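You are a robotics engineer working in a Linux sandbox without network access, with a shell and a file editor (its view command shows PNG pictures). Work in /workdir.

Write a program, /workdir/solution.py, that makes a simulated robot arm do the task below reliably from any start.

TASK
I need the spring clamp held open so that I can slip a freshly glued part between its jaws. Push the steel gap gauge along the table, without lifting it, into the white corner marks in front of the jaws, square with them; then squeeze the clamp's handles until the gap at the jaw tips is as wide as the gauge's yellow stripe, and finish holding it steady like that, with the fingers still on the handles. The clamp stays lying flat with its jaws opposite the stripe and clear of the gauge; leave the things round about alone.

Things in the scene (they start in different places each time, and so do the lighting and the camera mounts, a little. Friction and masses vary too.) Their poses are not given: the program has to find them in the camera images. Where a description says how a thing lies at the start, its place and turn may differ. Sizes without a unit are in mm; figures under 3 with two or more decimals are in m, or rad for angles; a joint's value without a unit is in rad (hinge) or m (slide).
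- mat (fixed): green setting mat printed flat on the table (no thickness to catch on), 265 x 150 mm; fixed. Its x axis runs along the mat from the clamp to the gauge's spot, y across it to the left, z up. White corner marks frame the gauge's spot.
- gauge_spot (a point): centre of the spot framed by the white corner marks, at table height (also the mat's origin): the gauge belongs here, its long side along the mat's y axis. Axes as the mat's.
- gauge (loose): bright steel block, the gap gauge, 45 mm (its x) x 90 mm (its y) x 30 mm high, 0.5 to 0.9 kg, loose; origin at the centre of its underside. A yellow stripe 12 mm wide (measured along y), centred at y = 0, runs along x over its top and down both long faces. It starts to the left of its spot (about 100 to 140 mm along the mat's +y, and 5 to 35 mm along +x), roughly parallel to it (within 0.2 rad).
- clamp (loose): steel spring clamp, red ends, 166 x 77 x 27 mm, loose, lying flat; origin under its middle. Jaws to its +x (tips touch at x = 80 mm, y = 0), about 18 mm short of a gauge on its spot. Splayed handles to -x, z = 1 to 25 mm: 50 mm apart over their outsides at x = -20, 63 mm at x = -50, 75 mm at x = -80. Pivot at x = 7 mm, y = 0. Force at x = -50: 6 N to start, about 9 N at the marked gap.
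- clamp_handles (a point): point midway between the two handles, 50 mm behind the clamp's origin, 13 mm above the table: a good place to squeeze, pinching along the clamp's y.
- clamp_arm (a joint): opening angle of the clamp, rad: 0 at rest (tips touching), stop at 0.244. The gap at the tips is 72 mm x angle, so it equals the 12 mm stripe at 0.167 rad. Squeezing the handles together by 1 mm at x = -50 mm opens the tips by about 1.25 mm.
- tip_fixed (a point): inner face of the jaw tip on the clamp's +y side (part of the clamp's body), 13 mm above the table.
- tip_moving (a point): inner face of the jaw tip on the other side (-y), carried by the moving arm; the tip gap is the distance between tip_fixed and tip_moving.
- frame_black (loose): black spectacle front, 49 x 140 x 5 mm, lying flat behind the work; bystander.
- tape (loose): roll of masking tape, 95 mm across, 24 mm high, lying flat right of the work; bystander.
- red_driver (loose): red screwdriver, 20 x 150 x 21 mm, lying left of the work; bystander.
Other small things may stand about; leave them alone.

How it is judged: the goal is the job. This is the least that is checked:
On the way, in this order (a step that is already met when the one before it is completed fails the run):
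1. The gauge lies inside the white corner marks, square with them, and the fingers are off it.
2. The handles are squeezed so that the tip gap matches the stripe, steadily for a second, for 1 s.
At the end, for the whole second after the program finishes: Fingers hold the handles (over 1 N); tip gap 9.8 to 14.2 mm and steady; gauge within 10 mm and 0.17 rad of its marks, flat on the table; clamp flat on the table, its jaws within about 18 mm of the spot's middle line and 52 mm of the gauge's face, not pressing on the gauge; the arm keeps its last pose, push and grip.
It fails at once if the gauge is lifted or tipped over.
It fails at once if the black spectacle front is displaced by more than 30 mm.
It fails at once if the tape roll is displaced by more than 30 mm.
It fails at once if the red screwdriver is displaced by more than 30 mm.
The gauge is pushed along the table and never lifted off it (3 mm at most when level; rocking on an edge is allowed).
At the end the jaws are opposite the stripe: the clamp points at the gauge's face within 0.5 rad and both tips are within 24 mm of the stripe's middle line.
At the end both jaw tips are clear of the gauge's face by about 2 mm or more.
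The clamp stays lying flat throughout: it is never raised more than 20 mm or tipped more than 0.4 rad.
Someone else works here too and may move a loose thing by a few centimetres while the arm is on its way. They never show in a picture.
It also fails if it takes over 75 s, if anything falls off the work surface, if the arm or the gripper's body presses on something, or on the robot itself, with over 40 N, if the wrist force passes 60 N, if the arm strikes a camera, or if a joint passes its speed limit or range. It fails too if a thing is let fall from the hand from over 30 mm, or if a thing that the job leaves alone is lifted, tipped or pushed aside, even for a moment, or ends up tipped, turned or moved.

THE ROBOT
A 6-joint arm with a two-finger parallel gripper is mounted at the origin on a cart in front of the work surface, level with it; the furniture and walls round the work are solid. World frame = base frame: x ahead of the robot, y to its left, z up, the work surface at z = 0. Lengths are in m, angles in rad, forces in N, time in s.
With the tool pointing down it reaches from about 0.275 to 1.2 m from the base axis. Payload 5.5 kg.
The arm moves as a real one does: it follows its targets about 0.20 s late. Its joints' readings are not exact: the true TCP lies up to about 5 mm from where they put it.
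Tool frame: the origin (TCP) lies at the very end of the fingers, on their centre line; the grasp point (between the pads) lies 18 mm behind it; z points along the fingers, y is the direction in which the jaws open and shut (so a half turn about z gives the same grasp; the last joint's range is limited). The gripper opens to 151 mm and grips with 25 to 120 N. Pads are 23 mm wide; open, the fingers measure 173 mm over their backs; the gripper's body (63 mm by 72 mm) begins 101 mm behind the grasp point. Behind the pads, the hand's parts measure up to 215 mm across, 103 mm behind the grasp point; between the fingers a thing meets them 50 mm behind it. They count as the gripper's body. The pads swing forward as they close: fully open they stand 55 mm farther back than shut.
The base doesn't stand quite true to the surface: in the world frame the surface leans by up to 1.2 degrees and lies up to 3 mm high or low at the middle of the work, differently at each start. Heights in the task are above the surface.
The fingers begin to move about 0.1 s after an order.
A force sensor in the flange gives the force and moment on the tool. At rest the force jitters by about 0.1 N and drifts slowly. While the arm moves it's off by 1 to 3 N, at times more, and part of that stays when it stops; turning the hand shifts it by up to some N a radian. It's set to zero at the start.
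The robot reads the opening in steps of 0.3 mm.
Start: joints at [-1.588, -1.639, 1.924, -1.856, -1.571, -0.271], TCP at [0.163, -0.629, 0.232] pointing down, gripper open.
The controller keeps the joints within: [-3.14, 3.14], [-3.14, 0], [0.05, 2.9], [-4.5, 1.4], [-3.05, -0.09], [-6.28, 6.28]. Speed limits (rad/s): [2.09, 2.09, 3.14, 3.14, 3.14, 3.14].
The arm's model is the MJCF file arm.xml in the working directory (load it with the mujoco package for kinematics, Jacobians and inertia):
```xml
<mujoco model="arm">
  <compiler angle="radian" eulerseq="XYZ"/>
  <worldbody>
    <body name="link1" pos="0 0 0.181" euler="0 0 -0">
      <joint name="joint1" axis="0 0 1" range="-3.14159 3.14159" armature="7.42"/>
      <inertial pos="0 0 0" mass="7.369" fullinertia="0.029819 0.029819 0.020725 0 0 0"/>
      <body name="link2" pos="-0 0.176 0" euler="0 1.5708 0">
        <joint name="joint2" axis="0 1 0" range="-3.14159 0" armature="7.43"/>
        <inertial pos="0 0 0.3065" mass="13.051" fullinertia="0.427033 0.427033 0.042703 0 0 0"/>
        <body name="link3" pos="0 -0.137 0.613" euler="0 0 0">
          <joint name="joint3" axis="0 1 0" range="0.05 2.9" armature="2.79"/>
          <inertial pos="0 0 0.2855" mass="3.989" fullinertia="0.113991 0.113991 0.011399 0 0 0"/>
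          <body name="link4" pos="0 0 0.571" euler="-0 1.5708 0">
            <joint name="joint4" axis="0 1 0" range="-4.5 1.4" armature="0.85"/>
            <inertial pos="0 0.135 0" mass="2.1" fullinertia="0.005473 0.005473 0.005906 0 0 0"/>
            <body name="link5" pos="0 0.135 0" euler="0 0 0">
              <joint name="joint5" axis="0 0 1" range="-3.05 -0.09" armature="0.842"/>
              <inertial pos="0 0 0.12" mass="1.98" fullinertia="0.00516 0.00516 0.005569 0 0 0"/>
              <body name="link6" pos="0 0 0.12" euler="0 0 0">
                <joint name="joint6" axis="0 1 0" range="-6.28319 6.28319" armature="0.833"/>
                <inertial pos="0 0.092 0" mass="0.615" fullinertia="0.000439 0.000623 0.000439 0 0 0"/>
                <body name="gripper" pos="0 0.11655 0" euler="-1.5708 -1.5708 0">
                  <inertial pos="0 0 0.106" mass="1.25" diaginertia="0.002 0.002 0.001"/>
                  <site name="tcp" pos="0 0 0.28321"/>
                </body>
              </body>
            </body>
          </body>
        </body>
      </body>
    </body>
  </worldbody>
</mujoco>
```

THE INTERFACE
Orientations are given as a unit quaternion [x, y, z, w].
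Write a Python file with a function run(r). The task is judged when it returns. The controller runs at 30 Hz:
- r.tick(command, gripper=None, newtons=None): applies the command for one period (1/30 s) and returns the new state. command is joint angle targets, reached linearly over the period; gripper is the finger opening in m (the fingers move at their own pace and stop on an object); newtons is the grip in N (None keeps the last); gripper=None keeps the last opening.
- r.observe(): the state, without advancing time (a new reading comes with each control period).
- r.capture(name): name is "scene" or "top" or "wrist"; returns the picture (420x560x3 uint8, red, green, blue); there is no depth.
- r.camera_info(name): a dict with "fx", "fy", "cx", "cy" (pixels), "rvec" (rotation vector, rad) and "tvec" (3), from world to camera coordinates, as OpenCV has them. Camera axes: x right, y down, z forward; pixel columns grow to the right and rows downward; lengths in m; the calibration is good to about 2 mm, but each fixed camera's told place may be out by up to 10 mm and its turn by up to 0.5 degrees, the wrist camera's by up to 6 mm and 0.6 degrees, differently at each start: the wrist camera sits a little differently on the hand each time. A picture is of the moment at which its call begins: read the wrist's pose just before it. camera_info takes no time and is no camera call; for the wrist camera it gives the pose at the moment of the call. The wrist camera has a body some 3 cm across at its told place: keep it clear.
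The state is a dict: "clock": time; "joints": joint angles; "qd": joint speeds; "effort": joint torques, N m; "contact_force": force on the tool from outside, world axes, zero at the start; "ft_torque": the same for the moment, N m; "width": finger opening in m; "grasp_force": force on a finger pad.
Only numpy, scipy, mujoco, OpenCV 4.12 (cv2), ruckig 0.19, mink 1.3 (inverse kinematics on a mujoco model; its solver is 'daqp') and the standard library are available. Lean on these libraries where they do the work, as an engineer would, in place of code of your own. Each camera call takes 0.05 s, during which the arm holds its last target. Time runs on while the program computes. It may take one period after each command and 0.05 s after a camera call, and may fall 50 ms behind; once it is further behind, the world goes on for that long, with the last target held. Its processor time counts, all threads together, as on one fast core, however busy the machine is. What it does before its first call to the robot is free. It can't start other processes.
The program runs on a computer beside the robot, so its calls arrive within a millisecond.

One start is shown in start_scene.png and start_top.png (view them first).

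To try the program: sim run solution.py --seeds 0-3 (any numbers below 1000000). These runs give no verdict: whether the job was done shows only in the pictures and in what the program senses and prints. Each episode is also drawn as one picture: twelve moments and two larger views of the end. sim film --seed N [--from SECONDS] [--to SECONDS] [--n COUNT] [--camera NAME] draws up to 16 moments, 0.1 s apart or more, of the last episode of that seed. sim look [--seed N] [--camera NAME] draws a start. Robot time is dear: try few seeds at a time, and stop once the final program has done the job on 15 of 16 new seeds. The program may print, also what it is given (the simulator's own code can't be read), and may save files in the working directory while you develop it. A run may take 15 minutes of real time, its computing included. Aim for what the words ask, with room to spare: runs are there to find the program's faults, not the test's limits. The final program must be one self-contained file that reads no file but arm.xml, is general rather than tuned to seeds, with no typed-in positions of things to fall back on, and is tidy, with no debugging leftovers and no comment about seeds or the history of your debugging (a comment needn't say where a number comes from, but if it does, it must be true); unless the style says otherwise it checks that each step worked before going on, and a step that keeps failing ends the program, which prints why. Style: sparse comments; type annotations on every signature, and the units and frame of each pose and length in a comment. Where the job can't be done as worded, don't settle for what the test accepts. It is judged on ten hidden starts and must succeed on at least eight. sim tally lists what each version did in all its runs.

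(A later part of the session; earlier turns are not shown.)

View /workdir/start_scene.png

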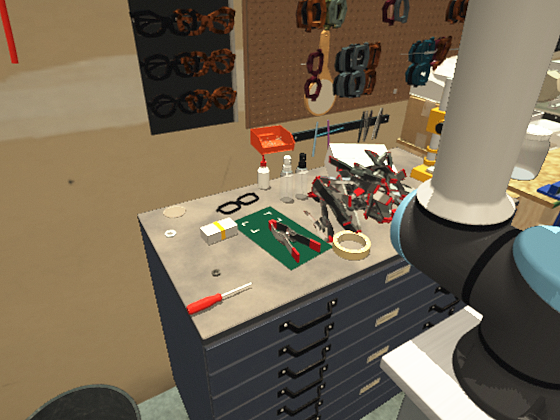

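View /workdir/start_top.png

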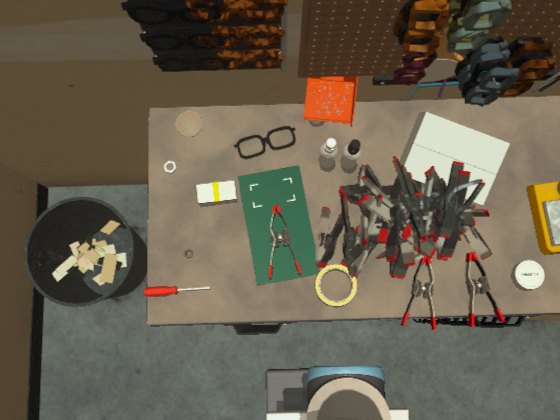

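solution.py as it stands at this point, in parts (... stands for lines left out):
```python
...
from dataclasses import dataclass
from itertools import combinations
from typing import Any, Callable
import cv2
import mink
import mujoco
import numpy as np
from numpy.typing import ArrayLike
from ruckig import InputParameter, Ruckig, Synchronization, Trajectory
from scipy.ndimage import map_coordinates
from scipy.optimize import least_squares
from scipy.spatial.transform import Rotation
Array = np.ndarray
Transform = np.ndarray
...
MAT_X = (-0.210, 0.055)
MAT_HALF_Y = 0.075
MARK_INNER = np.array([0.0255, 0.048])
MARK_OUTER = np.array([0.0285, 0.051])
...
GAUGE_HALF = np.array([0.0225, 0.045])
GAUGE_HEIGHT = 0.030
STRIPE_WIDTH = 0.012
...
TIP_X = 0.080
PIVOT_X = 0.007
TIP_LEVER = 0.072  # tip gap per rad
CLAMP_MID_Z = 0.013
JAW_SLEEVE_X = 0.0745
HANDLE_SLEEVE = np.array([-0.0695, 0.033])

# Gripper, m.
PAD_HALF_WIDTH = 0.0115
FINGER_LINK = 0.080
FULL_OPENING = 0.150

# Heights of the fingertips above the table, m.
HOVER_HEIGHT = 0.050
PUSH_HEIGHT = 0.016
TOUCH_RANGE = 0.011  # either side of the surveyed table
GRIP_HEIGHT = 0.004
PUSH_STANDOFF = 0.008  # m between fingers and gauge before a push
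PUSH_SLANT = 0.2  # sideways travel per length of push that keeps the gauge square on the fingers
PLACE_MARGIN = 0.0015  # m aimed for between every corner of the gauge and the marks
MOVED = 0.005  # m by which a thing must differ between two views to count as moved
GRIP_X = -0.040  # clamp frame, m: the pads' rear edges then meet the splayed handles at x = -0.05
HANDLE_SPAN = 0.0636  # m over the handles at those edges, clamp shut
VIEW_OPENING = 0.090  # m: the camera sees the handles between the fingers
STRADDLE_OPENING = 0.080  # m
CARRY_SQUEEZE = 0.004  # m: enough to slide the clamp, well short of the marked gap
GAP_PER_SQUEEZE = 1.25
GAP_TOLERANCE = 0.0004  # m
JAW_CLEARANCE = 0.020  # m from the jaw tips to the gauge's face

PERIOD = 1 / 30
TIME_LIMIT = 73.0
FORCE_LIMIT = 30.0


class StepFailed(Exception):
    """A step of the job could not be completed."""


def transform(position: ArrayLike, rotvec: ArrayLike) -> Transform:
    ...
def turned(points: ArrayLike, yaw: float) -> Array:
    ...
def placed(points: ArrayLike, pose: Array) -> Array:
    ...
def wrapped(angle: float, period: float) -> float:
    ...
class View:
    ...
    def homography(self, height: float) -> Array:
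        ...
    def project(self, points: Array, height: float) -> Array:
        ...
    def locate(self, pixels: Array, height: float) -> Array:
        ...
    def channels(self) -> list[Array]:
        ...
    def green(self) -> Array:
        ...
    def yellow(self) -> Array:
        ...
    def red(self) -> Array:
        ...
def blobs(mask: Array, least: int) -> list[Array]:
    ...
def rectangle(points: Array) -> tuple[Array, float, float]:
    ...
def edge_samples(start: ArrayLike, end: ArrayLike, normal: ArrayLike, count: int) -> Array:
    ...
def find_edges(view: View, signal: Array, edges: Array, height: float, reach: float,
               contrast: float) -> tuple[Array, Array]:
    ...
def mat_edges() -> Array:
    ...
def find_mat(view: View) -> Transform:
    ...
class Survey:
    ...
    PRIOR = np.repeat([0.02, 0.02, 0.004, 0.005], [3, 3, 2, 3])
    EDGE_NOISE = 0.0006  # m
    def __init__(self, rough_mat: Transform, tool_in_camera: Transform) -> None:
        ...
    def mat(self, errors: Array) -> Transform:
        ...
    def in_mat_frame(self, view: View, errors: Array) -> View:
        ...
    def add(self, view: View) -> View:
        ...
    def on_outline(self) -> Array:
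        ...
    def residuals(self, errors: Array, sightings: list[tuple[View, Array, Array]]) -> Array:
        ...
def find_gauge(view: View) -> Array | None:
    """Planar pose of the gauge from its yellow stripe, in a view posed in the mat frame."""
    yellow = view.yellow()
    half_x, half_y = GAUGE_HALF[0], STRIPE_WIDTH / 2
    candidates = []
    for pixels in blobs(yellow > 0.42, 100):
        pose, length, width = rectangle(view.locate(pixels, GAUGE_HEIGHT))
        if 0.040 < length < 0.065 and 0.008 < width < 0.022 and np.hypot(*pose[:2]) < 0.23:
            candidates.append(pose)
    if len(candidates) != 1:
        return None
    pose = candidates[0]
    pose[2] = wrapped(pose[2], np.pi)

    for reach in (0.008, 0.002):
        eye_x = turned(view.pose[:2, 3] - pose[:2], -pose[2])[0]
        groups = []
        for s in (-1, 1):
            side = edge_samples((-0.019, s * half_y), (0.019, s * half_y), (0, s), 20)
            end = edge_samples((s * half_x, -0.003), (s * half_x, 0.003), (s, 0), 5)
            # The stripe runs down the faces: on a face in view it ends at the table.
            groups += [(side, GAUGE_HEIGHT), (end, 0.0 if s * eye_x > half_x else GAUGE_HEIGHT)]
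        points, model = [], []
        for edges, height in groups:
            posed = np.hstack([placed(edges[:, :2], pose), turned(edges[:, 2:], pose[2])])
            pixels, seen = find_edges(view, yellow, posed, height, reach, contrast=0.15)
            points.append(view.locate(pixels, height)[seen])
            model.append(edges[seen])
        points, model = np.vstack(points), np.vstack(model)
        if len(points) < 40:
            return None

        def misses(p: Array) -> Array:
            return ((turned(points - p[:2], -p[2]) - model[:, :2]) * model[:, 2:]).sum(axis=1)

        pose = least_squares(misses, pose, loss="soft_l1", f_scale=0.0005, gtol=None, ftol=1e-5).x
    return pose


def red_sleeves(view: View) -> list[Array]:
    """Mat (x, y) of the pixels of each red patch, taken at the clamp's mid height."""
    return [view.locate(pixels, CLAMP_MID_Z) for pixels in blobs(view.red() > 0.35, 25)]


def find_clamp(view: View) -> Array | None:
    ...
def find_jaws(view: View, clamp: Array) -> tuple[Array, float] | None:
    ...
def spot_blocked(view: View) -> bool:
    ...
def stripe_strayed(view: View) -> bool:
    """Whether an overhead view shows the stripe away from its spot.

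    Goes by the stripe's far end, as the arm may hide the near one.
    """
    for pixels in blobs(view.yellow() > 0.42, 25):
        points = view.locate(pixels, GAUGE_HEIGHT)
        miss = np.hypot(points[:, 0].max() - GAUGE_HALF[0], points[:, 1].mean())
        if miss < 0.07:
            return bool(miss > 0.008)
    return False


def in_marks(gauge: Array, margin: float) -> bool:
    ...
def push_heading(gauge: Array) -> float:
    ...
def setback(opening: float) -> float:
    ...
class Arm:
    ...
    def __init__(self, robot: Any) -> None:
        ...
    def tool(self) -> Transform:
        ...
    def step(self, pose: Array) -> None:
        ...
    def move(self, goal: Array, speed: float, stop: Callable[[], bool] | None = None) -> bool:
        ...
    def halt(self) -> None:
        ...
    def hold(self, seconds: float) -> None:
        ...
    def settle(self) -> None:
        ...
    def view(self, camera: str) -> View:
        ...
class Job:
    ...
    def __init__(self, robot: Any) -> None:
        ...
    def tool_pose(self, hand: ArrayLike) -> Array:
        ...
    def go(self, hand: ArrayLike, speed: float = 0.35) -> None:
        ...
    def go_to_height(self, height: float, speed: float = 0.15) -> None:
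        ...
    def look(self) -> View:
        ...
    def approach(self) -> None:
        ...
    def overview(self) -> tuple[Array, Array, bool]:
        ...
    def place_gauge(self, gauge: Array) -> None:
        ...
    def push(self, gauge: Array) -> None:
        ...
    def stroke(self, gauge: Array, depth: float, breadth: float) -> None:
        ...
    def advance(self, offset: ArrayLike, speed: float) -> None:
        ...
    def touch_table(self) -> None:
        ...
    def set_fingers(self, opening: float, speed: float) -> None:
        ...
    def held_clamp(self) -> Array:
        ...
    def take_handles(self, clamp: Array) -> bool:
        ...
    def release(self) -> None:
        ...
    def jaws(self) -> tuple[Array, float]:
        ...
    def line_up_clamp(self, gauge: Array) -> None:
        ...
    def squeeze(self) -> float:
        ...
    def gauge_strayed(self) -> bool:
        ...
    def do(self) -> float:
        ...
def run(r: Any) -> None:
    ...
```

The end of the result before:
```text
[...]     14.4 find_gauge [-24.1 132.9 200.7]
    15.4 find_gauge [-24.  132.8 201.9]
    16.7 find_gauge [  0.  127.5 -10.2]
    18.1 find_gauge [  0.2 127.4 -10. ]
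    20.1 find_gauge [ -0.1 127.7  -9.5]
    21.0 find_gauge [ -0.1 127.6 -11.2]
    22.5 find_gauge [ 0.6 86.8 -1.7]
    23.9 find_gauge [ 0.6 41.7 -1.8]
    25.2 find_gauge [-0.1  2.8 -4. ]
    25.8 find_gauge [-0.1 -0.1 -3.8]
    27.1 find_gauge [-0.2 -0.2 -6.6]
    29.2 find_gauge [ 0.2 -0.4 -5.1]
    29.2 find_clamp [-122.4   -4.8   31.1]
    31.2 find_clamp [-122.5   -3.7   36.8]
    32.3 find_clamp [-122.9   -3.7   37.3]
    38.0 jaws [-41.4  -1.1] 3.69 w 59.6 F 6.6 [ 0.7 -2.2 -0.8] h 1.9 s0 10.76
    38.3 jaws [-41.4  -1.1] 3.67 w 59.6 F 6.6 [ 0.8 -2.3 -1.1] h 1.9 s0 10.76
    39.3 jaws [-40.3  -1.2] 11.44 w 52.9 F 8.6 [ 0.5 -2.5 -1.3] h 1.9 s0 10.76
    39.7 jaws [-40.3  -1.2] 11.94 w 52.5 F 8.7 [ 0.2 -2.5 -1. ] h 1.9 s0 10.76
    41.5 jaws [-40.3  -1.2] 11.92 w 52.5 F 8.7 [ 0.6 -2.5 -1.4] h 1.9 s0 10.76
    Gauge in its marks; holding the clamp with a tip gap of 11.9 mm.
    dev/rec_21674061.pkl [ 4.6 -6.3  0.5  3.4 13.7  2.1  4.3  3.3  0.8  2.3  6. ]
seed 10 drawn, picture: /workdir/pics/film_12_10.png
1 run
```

```bash
cd /workdir; cat > dev/a6.py <<'E'
import sys,pickle,glob; sys.path.insert(0,'.')
from solution import *
L=pickle.load(open('dev/rec_21660215.pkl','rb'))
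d=[d for d in L['views'] if abs(d['s']['clock']-45.8)<.3][0]
v=View(d['im'],d['K'],d['T']); u,w=v.project(np.zeros((1,2)),.03)[0].astype(int)
c=lambda a:cv2.resize(a[w-30:w+30,u-40:u+40],None,fx=10,fy=10,interpolation=cv2.INTER_NEAREST)
cv2.imwrite('m.png',np.hstack([c(d['im'][...,::-1]),cv2.cvtColor(c((v.yellow().clip(0,1)*255).astype(np.uint8)),8)]))
print(v.yellow()[w,u-30:u+32].round(2))
for f in glob.glob('dev/rec_*'):
    o=[]
    for d in pickle.load(open(f,'rb'))['views']:
        v=View(d['im'],d['K'],d['T']); y=v.yellow()
        for p in blobs(y>.33,100):
            q,l,b=rectangle(v.locate(p,.03)); m=np.median(y[p[:,1],p[:,0]])
            if np.hypot(*q[:2])<.26 and not(.04<l<.065 and .008<b<.022 and m>.45): o.append((np.r_[q[:2],l,b,m]*1e3).astype(int).tolist())
    print(f,o[:6])
E
python dev/a6.py
```

View /workdir/m.png

```text
[-0.09 -0.1  -0.1  -0.1  -0.1  -0.1  -0.02  0.33  0.57  0.6   0.59  0.6
  0.59  0.6   0.59  0.59  0.59  0.58  0.57  0.58  0.58  0.57  0.59  0.59
  0.58  0.59  0.57  0.57  0.57  0.57  0.56  0.57  0.56  0.57  0.57  0.57
  0.57  0.58  0.57  0.57  0.57  0.58  0.57  0.58  0.59  0.59  0.59  0.58
  0.59  0.59  0.58  0.58  0.53  0.35  0.24  0.22  0.13  0.01 -0.03 -0.02
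 -0.03 -0.05]
dev/rec_21578735.pkl [[-22, 0, 13, 12, 760], [-27, 0, 12, 5, 485], [-27, 0, 12, 4, 485], [-28, 0, 12, 5, 488], [-28, 0, 12, 5, 485], [-27, 0, 12, 5, 484]]
dev/rec_21674061.pkl [[-15, 0, 24, 13, 872], [-22, 0, 12, 12, 781], [-28, -1, 11, 3, 580], [-27, -1, 11, 3, 579], [-27, -1, 11, 3, 581], [-27, -1, 11, 3, 581]]
dev/rec_21603714.pkl [[-17, 0, 20, 12, 783], [-24, 0, 12, 8, 409]]
dev/rec_21628547.pkl [[-17, 0, 20, 12, 875], [-24, 0, 11, 9, 551]]
dev/rec_21602410.pkl [[-18, 0, 18, 12, 861], [-25, 0, 12, 8, 522]]
dev/rec_21660215.pkl [[-15, 122, 12, 6, 613], [-9, 120, 16, 11, 590], [-16, 0, 11, 11, 615], [-25, 0, 12, 6, 436]]
dev/rec_21626595.pkl [[-14, 0, 24, 12, 883], [-21, 0, 13, 12, 876], [-28, -2, 11, 2, 534], [-27, -2, 11, 3, 532], [-27, -2, 11, 3, 534], [-27, -1, 11, 3, 531]]
dev/rec_21601978.pkl [[-21, 0, 13, 12, 871], [-28, -1, 11, 3, 544]]
dev/rec_21603344.pkl [[-16, 0, 23, 12, 867], [-23, 0, 12, 10, 596], [-29, -1, 10, 1, 536], [-29, -1, 10, 2, 533], [-29, -1, 10, 2, 528], [-29, -1, 10, 2, 525]]
dev/rec_21627379.pkl [[-19, 0, 18, 12, 861], [-26, 0, 12, 7, 520]]
```

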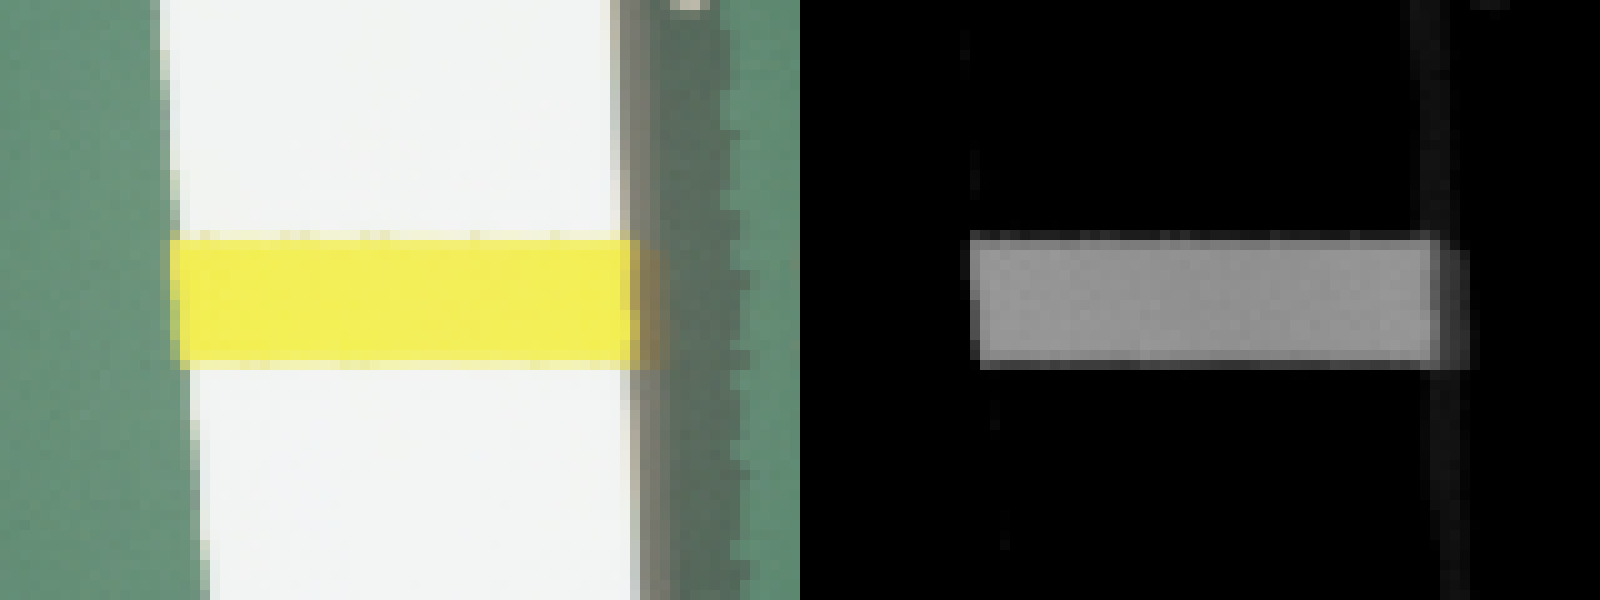

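```bash
cd /workdir; python - <<'E'
s=open('solution.py').read()
i=s.index("    for reach in (0.008, 0.002):"); j=s.index("def red_sleeves")
s=s[:i]+'''    # The stripe runs down the long faces, so only an end on a hidden face is a clean edge.
    eye_x = turned(view.pose[:2, 3] - pose[:2], -pose[2])[0]
    sides = [edge_samples((-0.019, s * half_y), (0.019, s * half_y), (0, s), 20) for s in (-1, 1)]
    ends = [edge_samples((s * half_x, -0.003), (s * half_x, 0.003), (s, 0), 6)
            for s in (-1, 1) if s * eye_x < half_x]
    edges = np.vstack(sides + ends)

    def misses(guess: Array, points: Array, model: Array) -> Array:
        return ((turned(points - guess[:2], -guess[2]) - model[:, :2]) * model[:, 2:]).sum(axis=1)

    for reach in (0.008, 0.002):
        posed = np.hstack([placed(edges[:, :2], pose), turned(edges[:, 2:], pose[2])])
        pixels, seen = find_edges(view, yellow, posed, GAUGE_HEIGHT, reach, contrast=0.12)
        if seen[:40].sum() < 32 or seen[40:].sum() < 3:
            return None
        points = view.locate(pixels, GAUGE_HEIGHT)
        pose = least_squares(misses, pose, loss="soft_l1", f_scale=0.0005, gtol=None, ftol=1e-5,
                             args=(points[seen], edges[seen])).x
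    return pose


'''+s[j:]
s=s.replace("yellow > 0.42","yellow > YELLOW").replace("view.yellow() > 0.42","view.yellow() > YELLOW")
s=s.replace("\n# Gripper, m.","\nYELLOW = 0.33  # least View.yellow() of the stripe\n\n# Gripper, m.")
s=s.replace("PERIOD = 1 / 30\nTIME_LIMIT = 73.0\nFORCE_LIMIT = 30.0","PERIOD = 1 / 30  # s\nTIME_LIMIT = 73.0  # s\nFORCE_LIMIT = 30.0  # N")
open('solution.py','w').write(s)
E
cat > dev/a7.py <<'E'
import sys,pickle,glob; sys.path.insert(0,'.')
from solution import *
for f in glob.glob('dev/rec_*'):
    o=[]
    for d in pickle.load(open(f,'rb'))['views']:
        if d['hand'][0]<-.12: continue
        g=find_gauge(View(d['im'],d['K'],d['T'])); o.append('None' if g is None else '%.1f'%(g[0]*1e3))
    print(f,*o)
E
python dev/a7.py; cat solution.py
```

```text
dev/rec_21578735.pkl 13.3 14.2 13.3 13.3 19.1 10.1 3.5 3.0 3.1 4.2 4.4 0.8 0.6 -0.4
dev/rec_21674061.pkl 17.7 19.0 -23.5 -24.6 -24.5 -0.5 -0.3 -0.1 -0.1 0.6 0.6 -0.1 -0.1 -0.2 1.4
dev/rec_21603714.pkl 32.1 32.0 31.1 31.3 24.2 15.0 8.2 7.7 7.6 8.6 8.7 1.5 0.8 0.8 1.2
dev/rec_21628547.pkl 28.8 29.5 28.7 28.9 32.4 23.2 17.2 16.6 16.6 17.5 17.7 1.6 0.7 0.5 1.1
dev/rec_21602410.pkl 27.1 27.7 26.8 26.8 19.5 10.9 7.7 7.1 7.1 7.9 7.9 1.7 0.8 0.7 1.2
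dev/rec_21660215.pkl 5.6 6.3 6.3 6.4 5.4 5.4 13.4 6.1 0.9 0.3 0.3 1.5
dev/rec_21626595.pkl 8.1 9.5 8.1 8.1 12.0 5.0 0.4 -0.0 -0.0 1.3
dev/rec_21601978.pkl 6.4 6.9 5.9 6.0 10.9 6.1 0.9 0.3 -0.1 -0.2 1.0
dev/rec_21603344.pkl 26.1 26.1 25.2 25.4 18.4 9.5 6.2 5.7 5.6 6.6 6.8 1.4 0.7 0.7 1.1
dev/rec_21627379.pkl 27.0 27.8 26.8 26.8 19.5 10.9 7.8 7.4 7.3 8.4 8.3 1.6 0.8 0.8 1.2
"""Push the gap gauge into its marks, then hold the spring clamp open to the stripe's width.

Lengths are in m, angles in rad, forces in N, times in s. A Transform is a 4x4 matrix.
Mat frame: origin at the gauge's spot, x from the clamp to the spot, y to the left, z up.
A planar pose is (x, y, yaw) and a hand pose (x, y, z, yaw), both in the mat frame.
"""
from dataclasses import dataclass
from itertools import combinations
from typing import Any, Callable

import cv2
import mink
import mujoco
import numpy as np
from numpy.typing import ArrayLike
from ruckig import InputParameter, Ruckig, Synchronization, Trajectory
from scipy.ndimage import map_coordinates
from scipy.optimize import least_squares
from scipy.spatial.transform import Rotation

Array = np.ndarray
Transform = np.ndarray

# Mat frame, m: the mat's outline and the inner and outer corner of the white marks.
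MAT_X = (-0.210, 0.055)
MAT_HALF_Y = 0.075
MARK_INNER = np.array([0.0255, 0.048])
MARK_OUTER = np.array([0.0285, 0.051])

# Gauge frame, m.
GAUGE_HALF = np.array([0.0225, 0.045])
GAUGE_HEIGHT = 0.030
STRIPE_WIDTH = 0.012

# Clamp frame, m: the jaw tips, the pivot, and the middles of the red sleeves.
TIP_X = 0.080
PIVOT_X = 0.007
TIP_LEVER = 0.072  # tip gap per rad
CLAMP_MID_Z = 0.013
JAW_SLEEVE_X = 0.0745
HANDLE_SLEEVE = np.array([-0.0695, 0.033])

YELLOW = 0.33  # least View.yellow() of the stripe

# Gripper, m.
PAD_HALF_WIDTH = 0.0115
FINGER_LINK = 0.080
FULL_OPENING = 0.150

# Heights of the fingertips above the table, m.
HOVER_HEIGHT = 0.050
PUSH_HEIGHT = 0.016
TOUCH_RANGE = 0.011  # either side of the surveyed table
GRIP_HEIGHT = 0.004

PUSH_STANDOFF = 0.008  # m between fingers and gauge before a push
PUSH_SLANT = 0.2  # sideways travel per length of push that keeps the gauge square on the fingers
PLACE_MARGIN = 0.0015  # m aimed for between every corner of the gauge and the marks
MOVED = 0.005  # m by which a thing must differ between two views to count as moved

GRIP_X = -0.040  # clamp frame, m: the pads' rear edges then meet the splayed handles at x = -0.05
HANDLE_SPAN = 0.0636  # m over the handles at those edges, clamp shut
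VIEW_OPENING = 0.090  # m: the camera sees the handles between the fingers
STRADDLE_OPENING = 0.080  # m
CARRY_SQUEEZE = 0.004  # m: enough to slide the clamp, well short of the marked gap
GAP_PER_SQUEEZE = 1.25
GAP_TOLERANCE = 0.0004  # m
JAW_CLEARANCE = 0.020  # m from the jaw tips to the gauge's face

PERIOD = 1 / 30  # s
TIME_LIMIT = 73.0  # s
FORCE_LIMIT = 30.0  # N


class StepFailed(Exception):
    """A step of the job could not be completed."""


def transform(position: ArrayLike, rotvec: ArrayLike) -> Transform:
    matrix = np.eye(4)
    matrix[:3, :3] = Rotation.from_rotvec(rotvec).as_matrix()
    matrix[:3, 3] = position
    return matrix


def turned(points: ArrayLike, yaw: float) -> Array:
    c, s = np.cos(yaw), np.sin(yaw)
    return np.asarray(points) @ np.array([[c, s], [-s, c]])


def placed(points: ArrayLike, pose: Array) -> Array:
    """Mat (x, y) of points given in the frame of a thing with this planar pose."""
    return turned(points, pose[2]) + pose[:2]


def wrapped(angle: float, period: float) -> float:
    return (angle + period / 2) % period - period / 2


@dataclass
class View:
    """An RGB picture, its camera matrix (pixels) and the camera's pose in some frame."""

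    image: Array
    intrinsics: Array
    pose: Transform

    def homography(self, height: float) -> Array:
        """Maps (x, y) in the plane z = height to pixels."""
        plane = np.array([[1, 0, 0], [0, 1, 0], [0, 0, height], [0, 0, 1.0]])
        return self.intrinsics @ np.linalg.inv(self.pose)[:3] @ plane

    def project(self, points: Array, height: float) -> Array:
        return cv2.perspectiveTransform(points[None].astype(float), self.homography(height))[0]

    def locate(self, pixels: Array, height: float) -> Array:
        inverse = np.linalg.inv(self.homography(height))
        return cv2.perspectiveTransform(pixels[None].astype(float), inverse)[0]

    def channels(self) -> list[Array]:
        return list(cv2.split(self.image.astype(np.float32)))

    def green(self) -> Array:
        red, green, _ = self.channels()
        return np.clip(green - red, 0, None)

    def yellow(self) -> Array:
        red, green, blue = self.channels()
        return (np.minimum(red, green) - blue) / (np.maximum(red, green) + 20)

    def red(self) -> Array:
        red, green, blue = self.channels()
        return (red - np.maximum(green, blue)) / (red + 20)


def blobs(mask: Array, least: int) -> list[Array]:
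    """Pixel coordinates (column, row) of each patch of at least so many pixels."""
    count, labels, stats, _ = cv2.connectedComponentsWithStats(mask.astype(np.uint8))
    found = []
    for i in range(1, count):
        left, top, width, height, area = stats[i]
        if area >= least:
            inside = labels[top:top + height, left:left + width] == i
            found.append(np.argwhere(inside)[:, ::-1] + [left, top])
    return found


def rectangle(points: Array) -> tuple[Array, float, float]:
    """Centre (x, y, heading of the long side), length and width of the box round points."""
    centre, (a, b), degrees = cv2.minAreaRect(points.astype(np.float32))
    heading = np.radians(degrees + (90 if b > a else 0))
    return np.array([*centre, heading]), max(a, b), min(a, b)


def edge_samples(start: ArrayLike, end: ArrayLike, normal: ArrayLike, count: int) -> Array:
    """Rows (x, y, normal x, normal y) along a straight edge."""
    return np.hstack([np.linspace(start, end, count), np.tile(normal, (count, 1))])


def find_edges(view: View, signal: Array, edges: Array, height: float, reach: float,
               contrast: float) -> tuple[Array, Array]:
    """Search along each sample's normal for the steepest fall of signal.

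    Returns the edge points' pixels and which samples had a fall of at least contrast.
    """
    step, span = 0.0002, 5
    offsets = np.arange(-reach - span * step, reach + span * step, step)
    points = edges[:, None, :2] + offsets[:, None] * edges[:, None, 2:]
    pixels = view.project(points.reshape(-1, 2), height)
    profile = map_coordinates(signal, pixels.T[::-1], order=1, cval=np.nan).reshape(len(edges), -1)
    fall = np.nan_to_num(profile[:, :-2 * span] - profile[:, 2 * span:])
    peak = fall.max(axis=1)
    weight = np.clip(fall - 0.6 * peak[:, None], 0, None) + 1e-9
    shift = weight @ offsets[span:-span] / weight.sum(axis=1)
    seen = (peak > contrast) & np.isfinite(profile).all(axis=1)
    return view.project(edges[:, :2] + shift[:, None] * edges[:, 2:], height), seen


def mat_edges() -> Array:
    """Edge samples of the mat's outline and marks, with normals pointing out of the green."""
    near, far = MAT_X
    side = MAT_HALF_Y - 0.005
    rows = [edge_samples((near, -side), (near, side), (-1, 0), 12),
            edge_samples((far, -side), (far, side), (1, 0), 12)]
    for sy in (-1, 1):
        y = sy * MAT_HALF_Y
        rows.append(edge_samples((near + 0.005, y), (far - 0.005, y), (0, sy), 24))
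        for sx in (-1, 1):
            for (x, y), out in ((MARK_INNER, 1), (MARK_OUTER, -1)):
                mirror = [sx, sy, sx, sy]
                rows.append(edge_samples((x, 0.034), (x, 0.044), (out, 0), 3) * mirror)
                rows.append(edge_samples((0.017, y), (0.022, y), (0, out), 3) * mirror)
    return np.vstack(rows)


def find_mat(view: View) -> Transform:
    """Rough pose of the mat in the world, from an overhead view posed in the world."""
    for pixels in sorted(blobs(view.green() > 18, 1000), key=len, reverse=True):
        (x, y, heading), length, width = rectangle(view.locate(pixels, 0.0))
        if abs(length - np.ptp(MAT_X)) < 0.02 and abs(width - 2 * MAT_HALF_Y) < 0.02:
            yaw = wrapped(heading, np.pi)  # the marks are at the end away from the robot
            origin = placed([-np.mean(MAT_X), 0], np.array([x, y, yaw]))
            return transform([*origin, 0], [0, 0, yaw])
    raise StepFailed("the mat is not in the overhead picture")


class Survey:
    """Fits the mat's pose in the world and the wrist camera's mounting error to wrist views.

    The camera's shift along the tool axis looks the same as a higher or lower table, so it is
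    left out; touching the table settles it.
    """

    # Expected errors: the mat's position (m) and rotation (rad), then the camera's.
    PRIOR = np.repeat([0.02, 0.02, 0.004, 0.005], [3, 3, 2, 3])
    EDGE_NOISE = 0.0006  # m

    def __init__(self, rough_mat: Transform, tool_in_camera: Transform) -> None:
        self.rough_mat = rough_mat
        self.across_tool = tool_in_camera[:3, :2]
        self.errors = np.zeros(len(self.PRIOR))
        self.edges = mat_edges()
        self.sightings: list[tuple[View, Array, Array]] = []

    def mat(self, errors: Array) -> Transform:
        return self.rough_mat @ transform(errors[:3], errors[3:6])

    def in_mat_frame(self, view: View, errors: Array) -> View:
        mount = transform(self.across_tool @ errors[6:8], errors[8:])
        return View(view.image, view.intrinsics, np.linalg.inv(self.mat(errors)) @ view.pose @ mount)

    def add(self, view: View) -> View:
        """Refine the fit with a view posed in the world; return it posed in the mat frame."""
        guess = self.in_mat_frame(view, self.errors)
        green = view.green()
        rough = len(self.sightings) < 2
        for reach in (0.03, 0.006, 0.002) if rough else (0.003,):
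            edges = self.edges if reach < 0.01 else self.edges[self.on_outline()]
            pixels, seen = find_edges(guess, green, edges, 0.0, reach, contrast=10)
            if seen.sum() < 25:
                if rough:
                    raise StepFailed("the wrist camera does not see the mat")
                return guess
            sightings = [*self.sightings, (view, pixels[seen], edges[seen])]
            self.errors = least_squares(
                self.residuals, self.errors, x_scale=self.PRIOR, loss="cauchy",
                f_scale=reach / 0.002, max_nfev=12, ftol=1e-3, args=(sightings,)).x
            guess = self.in_mat_frame(view, self.errors)
        self.sightings = sightings[:2] + sightings[2:][-3:]
        return guess

    def on_outline(self) -> Array:
        return (np.abs(self.edges[:, :2]) > MARK_OUTER + 0.001).any(axis=1)

    def residuals(self, errors: Array, sightings: list[tuple[View, Array, Array]]) -> Array:
        parts = [errors / self.PRIOR]
        for view, pixels, edges in sightings:
            miss = self.in_mat_frame(view, errors).locate(pixels, 0.0) - edges[:, :2]
            parts.append((miss * edges[:, 2:]).sum(axis=1) / self.EDGE_NOISE)
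        return np.concatenate(parts)


def find_gauge(view: View) -> Array | None:
    """Planar pose of the gauge from its yellow stripe, in a view posed in the mat frame."""
    yellow = view.yellow()
    half_x, half_y = GAUGE_HALF[0], STRIPE_WIDTH / 2
    candidates = []
    for pixels in blobs(yellow > YELLOW, 100):
        pose, length, width = rectangle(view.locate(pixels, GAUGE_HEIGHT))
        if 0.040 < length < 0.065 and 0.008 < width < 0.022 and np.hypot(*pose[:2]) < 0.23:
            candidates.append(pose)
    if len(candidates) != 1:
        return None
    pose = candidates[0]
    pose[2] = wrapped(pose[2], np.pi)

    # The stripe runs down the long faces, so only an end on a hidden face is a clean edge.
    eye_x = turned(view.pose[:2, 3] - pose[:2], -pose[2])[0]
    sides = [edge_samples((-0.019, s * half_y), (0.019, s * half_y), (0, s), 20) for s in (-1, 1)]
    ends = [edge_samples((s * half_x, -0.003), (s * half_x, 0.003), (s, 0), 6)
            for s in (-1, 1) if s * eye_x < half_x]
    edges = np.vstack(sides + ends)

    def misses(guess: Array, points: Array, model: Array) -> Array:
        return ((turned(points - guess[:2], -guess[2]) - model[:, :2]) * model[:, 2:]).sum(axis=1)

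    for reach in (0.008, 0.002):
        posed = np.hstack([placed(edges[:, :2], pose), turned(edges[:, 2:], pose[2])])
        pixels, seen = find_edges(view, yellow, posed, GAUGE_HEIGHT, reach, contrast=0.12)
        if seen[:40].sum() < 32 or seen[40:].sum() < 3:
            return None
        points = view.locate(pixels, GAUGE_HEIGHT)
        pose = least_squares(misses, pose, loss="soft_l1", f_scale=0.0005, gtol=None, ftol=1e-5,
                             args=(points[seen], edges[seen])).x
    return pose


def red_sleeves(view: View) -> list[Array]:
    """Mat (x, y) of the pixels of each red patch, taken at the clamp's mid height."""
    return [view.locate(pixels, CLAMP_MID_Z) for pixels in blobs(view.red() > 0.35, 25)]


def find_clamp(view: View) -> Array | None:
    """Planar pose of the shut clamp from its red ends, in a view posed in the mat frame."""
    middles = [patch.mean(axis=0) for patch in red_sleeves(view)]
    middles = [p for p in middles if -0.28 < p[0] < 0.04 and abs(p[1]) < 0.12]
    model = np.array([[JAW_SLEEVE_X, 0], HANDLE_SLEEVE, HANDLE_SLEEVE * [1, -1]])
    best, least = None, 0.006
    for a, b in combinations(sorted(middles, key=lambda p: -p[1]), 2):
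        base = (a + b) / 2
        axis = turned(a - b, -np.pi / 2) / np.linalg.norm(a - b)
        expected = base + (JAW_SLEEVE_X - HANDLE_SLEEVE[0]) * axis
        jaws = [p for p in middles if np.linalg.norm(p - expected) < 0.02]
        if not jaws:
            continue
        seen = np.array([np.mean(jaws, axis=0), a, b])
        yaw = np.arctan2(*(seen[0] - base)[::-1])
        pose = np.array([*(seen - turned(model, yaw)).mean(axis=0), yaw])
        miss = np.abs(placed(model, pose) - seen).max()
        if miss < least:
            best, least = pose, miss
    return best


def find_jaws(view: View, clamp: Array) -> tuple[Array, float] | None:
    """Mat (x, y) midway between the two jaw sleeves of a clamp near this pose, and their spread."""
    expected = placed([JAW_SLEEVE_X, 0], clamp)
    patches = [p for p in red_sleeves(view) if np.linalg.norm(p.mean(axis=0) - expected) < 0.022]
    if not patches:
        return None
    points = np.vstack(patches)
    across = turned(points, -clamp[2])[:, 1]
    if np.ptp(across) < 0.017:
< truncated lines 344-371 >
... < MARK_INNER - margin).all())


def push_heading(gauge: Array) -> float:
    """Direction of the next push in the mat frame."""
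    x, y, yaw = gauge
    # A gauge that would hit the clamp or slew off the fingers is first pushed on its long face.
    long_face_first = abs(y) > 0.07 and (x < -0.006 or abs(yaw) > 0.27)
    if abs(y) > 0.001 and not long_face_first:
        return -np.sign(y) * np.pi / 2
    return -np.pi if x > 0 else 0.0


def setback(opening: float) -> float:
    """How far the fingertips stand behind the TCP at this opening (m)."""
    return FINGER_LINK - np.sqrt(FINGER_LINK**2 - (opening / 2) ** 2)


class Arm:
    """Straight-line moves of the downward-pointing tool.

    A tool pose is (x, y, z, tilt about x, tilt about y, yaw) of the TCP in the world frame.
    """

    def __init__(self, robot: Any) -> None:
        self.robot = robot
        model = mujoco.MjModel.from_xml_path("arm.xml")
        self.target = mink.Configuration(model)
        self.measured = mink.Configuration(model)
        self.task = mink.FrameTask("tcp", "site", position_cost=1.0, orientation_cost=1.0)
        self.state = robot.observe()
        self.target.update(np.array(self.state["joints"]))
        tool = self.tool()
        self.pose = np.array([*tool[:3, 3], 0, 0, np.arctan2(tool[1, 0], tool[0, 0])])
        self.opening = FULL_OPENING

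    def tool(self) -> Transform:
        """Pose of the TCP in the world by the joints' readings."""
        self.measured.update(np.array(self.state["joints"]))
        return self.measured.get_transform_frame_to_world("tcp", "site").as_matrix()

    def step(self, pose: Array) -> None:
        goal = (transform(pose[:3], [*pose[3:5], 0]) @ transform([0, 0, 0], [0, 0, pose[5]])
                @ transform([0, 0, 0], [np.pi, 0, 0]))
        self.task.set_target(mink.SE3.from_matrix(goal))
        for _ in range(3):
            velocity = mink.solve_ik(self.target, [self.task], 1.0, "daqp", damping=1e-9)
            self.target.integrate_inplace(velocity, 1.0)
        self.pose = pose
        self.state = self.robot.tick(self.target.q, gripper=self.opening, newtons=40.0)
        if self.state["clock"] > TIME_LIMIT:
            raise StepFailed("out of time")

    def move(self, goal: Array, speed: float, stop: Callable[[], bool] | None = None) -> bool:
        """Move to a tool pose at up to speed (m/s per axis); True if stop ended it early."""
        plan = InputParameter(6)
        plan.current_position, plan.target_position = list(self.pose), list(goal)
        plan.max_velocity = [speed] * 3 + [1.8] * 3
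        plan.max_acceleration = [0.8] * 3 + [4.0] * 3
        plan.max_jerk = [6.0] * 3 + [30.0] * 3
        plan.synchronization = Synchronization.Phase
        path = Trajectory(6)
        Ruckig(6).calculate(plan, path)
        for time in np.arange(PERIOD, path.duration + PERIOD, PERIOD):
            self.step(np.array(path.at_time(min(time, path.duration))[0]))
            if stop is not None and stop():
                self.halt()
                return True
            if np.linalg.norm(self.state["contact_force"]) > FORCE_LIMIT:
                self.halt()
                raise StepFailed("the hand ran into something")
        return False

    def halt(self) -> None:
        """Take the target back to where the lagging arm is now."""
        self.step(np.array([*self.tool()[:3, 3], *self.pose[3:]]))

    def hold(self, seconds: float) -> None:
        for _ in range(round(seconds / PERIOD)):
            self.step(self.pose)

    def settle(self) -> None:
        """Wait for the arm and the fingers to come to rest."""
        self.hold(0.2)
        for _ in range(60):
            width = self.state["width"]
            self.hold(2 * PERIOD)
            if np.abs(self.state["qd"]).max() < 0.008 and abs(self.state["width"] - width) < 0.0005:
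                return

    def view(self, camera: str) -> View:
        """A picture posed in the world."""
        info = self.robot.camera_info(camera)
        intrinsics = np.array([[info["fx"], 0, info["cx"]], [0, info["fy"], info["cy"]], [0, 0, 1]])
        pose = np.linalg.inv(transform(info["tvec"], info["rvec"]))
        return View(self.robot.capture(camera), intrinsics, pose)


class Job:
    """The steps of the task. A hand pose's z is the height of the fingertips above the table."""

    def __init__(self, robot: Any) -> None:
        self.arm = Arm(robot)
        tool_in_camera = np.linalg.inv(self.arm.view("wrist").pose) @ self.arm.tool()
        self.survey = Survey(find_mat(self.arm.view("top")), tool_in_camera)
        self.hand = np.zeros(4)
        self.height_error = 0.0  # m the table lies above its surveyed height, found by touch
        self.shut_spread = 0.0  # m between the middles of the jaw sleeves, clamp shut

    def tool_pose(self, hand: ArrayLike) -> Array:
        x, y, z, yaw = hand
        mat = self.survey.mat(self.survey.errors)
        position = mat @ [x, y, z + self.height_error - setback(self.arm.opening), 1]
        mat_yaw = np.arctan2(mat[1, 0], mat[0, 0])
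        return np.array([*position[:3], -mat[1, 2], mat[0, 2], mat_yaw + yaw])

    def go(self, hand: ArrayLike, speed: float = 0.35) -> None:
        self.arm.move(self.tool_pose(hand), speed)
        self.hand = np.array(hand, dtype=float)

    def go_to_height(self, height: float, speed: float = 0.15) -> None:
        self.go([*self.hand[:2], height, self.hand[3]], speed)

    def look(self) -> View:
        """A wrist view in the mat frame. Close to the table the survey is left as it is."""
        self.arm.settle()
        view = self.arm.view("wrist")
        if self.hand[2] < PUSH_HEIGHT:
            return self.survey.in_mat_frame(view, self.survey.errors)
        return self.survey.add(view)

    def approach(self) -> None:
        """Come over the mat high above the clutter and take a first view of it."""
        self.arm.move(self.arm.pose + [0, 0, 0.08, 0, 0, 0], 0.35)
        self.go([-0.08, 0.02, 0.26, 0.0], 0.5)
        self.look()

    def overview(self) -> tuple[Array, Array, bool]:
        """Planar poses of the gauge and the clamp, and whether the clamp blocks the spot."""
        for y in (0.10, 0.14, 0.06):
            self.go([-0.06, y, 0.18, -np.pi / 2])
            self.arm.opening = FULL_OPENING
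            view = self.look()
            gauge, clamp = find_gauge(view), find_clamp(view)
            if gauge is not None and clamp is not None:
                return gauge, clamp, spot_blocked(view)
        raise StepFailed(f"cannot see the {'gauge' if gauge is None else 'clamp'}")

    def place_gauge(self, gauge: Array) -> None:
        """Push until the gauge is in its marks, or a fresh overview is needed."""
        for _ in range(5):
            self.push(gauge)
            view = self.look()
            gauge = find_gauge(view)
            if gauge is None or spot_blocked(view) or in_marks(gauge, PLACE_MARGIN):
                return

    def push(self, gauge: Array) -> None:
        """Push one face of the gauge with both fingertips; ends hovering.

        The push is given up as soon as the gauge is not where it should be.
        """
        heading = push_heading(gauge)
        lengthwise = abs(np.sin(heading)) > 0.5
        depth, breadth = GAUGE_HALF[::-1] if lengthwise else GAUGE_HALF
        back = depth * np.cos(gauge[2]) + breadth * abs(np.sin(gauge[2]))
        stance = [-back - PAD_HALF_WIDTH - PUSH_STANDOFF, -depth * np.sin(gauge[2])]
        start = gauge[:2] + turned(stance, heading)

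        self.arm.opening = 0.016 if lengthwise else 0.056
        for height, speed in ((HOVER_HEIGHT, 0.35), (PUSH_HEIGHT, 0.12)):
            self.go([*start, height, heading], speed)
            seen = find_gauge(self.look())
            if seen is None or np.linalg.norm(seen[:2] - gauge[:2]) > MOVED:
                break
        else:
            self.stroke(seen, depth, breadth)
            self.advance([-0.006, 0], 0.1)
        self.go_to_height(HOVER_HEIGHT)

    def stroke(self, gauge: Array, depth: float, breadth: float) -> None:
        """Drive the gauge, of this half depth and breadth, ahead of the fingers, in stages."""
        heading = self.hand[3]
        for _ in range(8):
            ahead, aside = turned(-gauge[:2], -heading)
            free = turned(gauge[:2] - self.hand[:2], -heading)[0] - depth - PAD_HALF_WIDTH
            if free > 0.003:
                travel = min(ahead - 0.001, 0.040)
            elif ahead > 0.0005:
                free, travel = 0.0, ahead if ahead < 0.005 else min(ahead - 0.003, 0.045)
            else:
                return
            steerable = abs(gauge[2]) < 0.06 and ahead > 0.002
            slant = np.clip(aside / ahead, -PUSH_SLANT, PUSH_SLANT) if steerable else 0.0
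            self.advance([free + travel, slant * travel], 0.05)
            view = self.look()
            gauge = find_gauge(view)
            if gauge is None or spot_blocked(view):
                return
            off_fingers = abs(turned(gauge[:2] - self.hand[:2], -heading)[1]) > 0.6 * breadth
            if off_fingers or abs(gauge[2]) > 0.5:
                return

    def advance(self, offset: ArrayLike, speed: float) -> None:
        """Move level by (ahead, to the left) of the hand's heading."""
        self.go([*(self.hand[:2] + turned(offset, self.hand[3])), *self.hand[2:]], speed)

    def touch_table(self) -> None:
        """Lower the fingertips until they feel the table, and correct its height."""
        self.arm.settle()
        rest = self.arm.state["contact_force"][2]
        lowest = self.tool_pose([*self.hand[:2], -TOUCH_RANGE, self.hand[3]])
        if not self.arm.move(lowest, 0.004, lambda: self.arm.state["contact_force"][2] > rest + 4):
            raise StepFailed("the fingers did not meet the table")
        self.height_error += self.arm.pose[2] - (lowest[2] + TOUCH_RANGE)
        self.go_to_height(GRIP_HEIGHT)

    def set_fingers(self, opening: float, speed: float) -> None:
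        """Bring the fingers to an opening at speed (m/s), their tips staying at one height."""
        steps = int(abs(opening - self.arm.opening) / (speed * PERIOD)) + 1
        for between in np.linspace(self.arm.opening, opening, steps + 1)[1:]:
            rise = setback(self.arm.opening) - setback(between)
            self.arm.opening = between
            self.arm.step(self.arm.pose + [0, 0, rise, 0, 0, 0])

    def held_clamp(self) -> Array:
        """Planar pose that the clamp has when it lies between the fingers."""
        return np.array([*(self.hand[:2] - turned([GRIP_X, 0], self.hand[3])), self.hand[3]])

    def take_handles(self, clamp: Array) -> bool:
        """Straddle the handles and grip them lightly; False, and hovering, if that fails."""
        self.arm.opening = VIEW_OPENING
        self.go([*placed([GRIP_X, 0], clamp), 0.10, clamp[2]])
        for height, opening in ((HOVER_HEIGHT, VIEW_OPENING), (TOUCH_RANGE, STRADDLE_OPENING)):
            seen = find_clamp(self.look())
            if seen is None or np.linalg.norm(seen[:2] - clamp[:2]) > MOVED:
                return False
            clamp, self.arm.opening = seen, opening
            self.go([*placed([GRIP_X, 0], clamp), height, clamp[2]], 0.15)
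        self.touch_table()
        self.set_fingers(HANDLE_SPAN + 0.008, 0.04)
        jaws = find_jaws(self.look(), clamp)
        if jaws is not None and np.linalg.norm(jaws[0] - placed([JAW_SLEEVE_X, 0], clamp)) < MOVED:
            self.shut_spread = jaws[1]
            self.set_fingers(HANDLE_SPAN - CARRY_SQUEEZE, 0.015)
            self.arm.settle()
            if self.arm.state["grasp_force"] > 2.0:
                return True
        self.release()
        return False

    def release(self) -> None:
        self.set_fingers(HANDLE_SPAN + 0.003, 0.015)
        self.set_fingers(STRADDLE_OPENING, 0.05)
        self.go_to_height(HOVER_HEIGHT)

    def jaws(self) -> tuple[Array, float]:
        """Mat (x, y) of the point between the held clamp's tips, and their gap (m)."""
        found = find_jaws(self.look(), self.held_clamp())
        if found is None:
            raise StepFailed("lost sight of the clamp's jaws")
        middle, spread = found
        tips = middle + turned([TIP_X - JAW_SLEEVE_X, 0], self.hand[3])
        return tips, (spread - self.shut_spread) * TIP_LEVER / (JAW_SLEEVE_X - PIVOT_X)

    def line_up_clamp(self, gauge: Array) -> None:
        """Slide the held clamp, if need be, until its jaws face the stripe of this gauge pose."""
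        goal = placed([-GAUGE_HALF[0] - JAW_CLEARANCE, 0], gauge)
        for _ in range(4):
            tips, _ = self.jaws()
            turn = gauge[2] - self.hand[3]
            if (np.abs(tips - goal) < [0.006, 0.002]).all() and abs(turn) < 0.1:
                return
            position = goal - turned(tips - self.hand[:2], turn)
            self.go([*position, GRIP_HEIGHT, gauge[2]], 0.04)
        raise StepFailed("the clamp will not line up with the stripe")

    def squeeze(self) -> float:
        """Close on the handles until the tip gap has matched the stripe for 1.5 s; the gap (m)."""
        for _ in range(8):
            error = STRIPE_WIDTH - self.jaws()[1]
            if abs(error) < GAP_TOLERANCE:
                self.arm.hold(1.5)
                gap = self.jaws()[1]
                error = STRIPE_WIDTH - gap
                if abs(error) < 2 * GAP_TOLERANCE and self.arm.state["grasp_force"] > 2.0:
                    return gap
            opening = self.arm.opening - error / GAP_PER_SQUEEZE
            if opening < HANDLE_SPAN - 0.015:
                break
            self.set_fingers(opening, 0.01)
        raise StepFailed("the tip gap will not settle at the stripe's width")

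    def gauge_strayed(self) -> bool:
        view = self.arm.view("top")
        view.pose = np.linalg.inv(self.survey.rough_mat) @ view.pose
        return stripe_strayed(view)

    def do(self) -> float:
        """Do the job, going on from what each overview shows; returns the held tip gap (m)."""
        self.approach()
        for _ in range(8):
            gauge, clamp, blocked = self.overview()
            if in_marks(gauge, 0.0):
                if self.take_handles(clamp):
                    self.line_up_clamp(gauge)
                    gap = self.squeeze()
                    if not self.gauge_strayed():
                        return gap
                    self.release()
            elif not blocked:
                self.place_gauge(gauge)
            elif self.take_handles(clamp):
                self.line_up_clamp(np.zeros(3))
                self.release()
        raise StepFailed("could not get the gauge into its marks and the handles between the fingers")


def run(r: Any) -> None:
    try:
        gap = Job(r).do()
        print(f"Gauge in its marks; holding the clamp with a tip gap of {gap * 1000:.1f} mm.")
    except StepFailed as failure:
        print(f"Stopped: {failure}.")
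```

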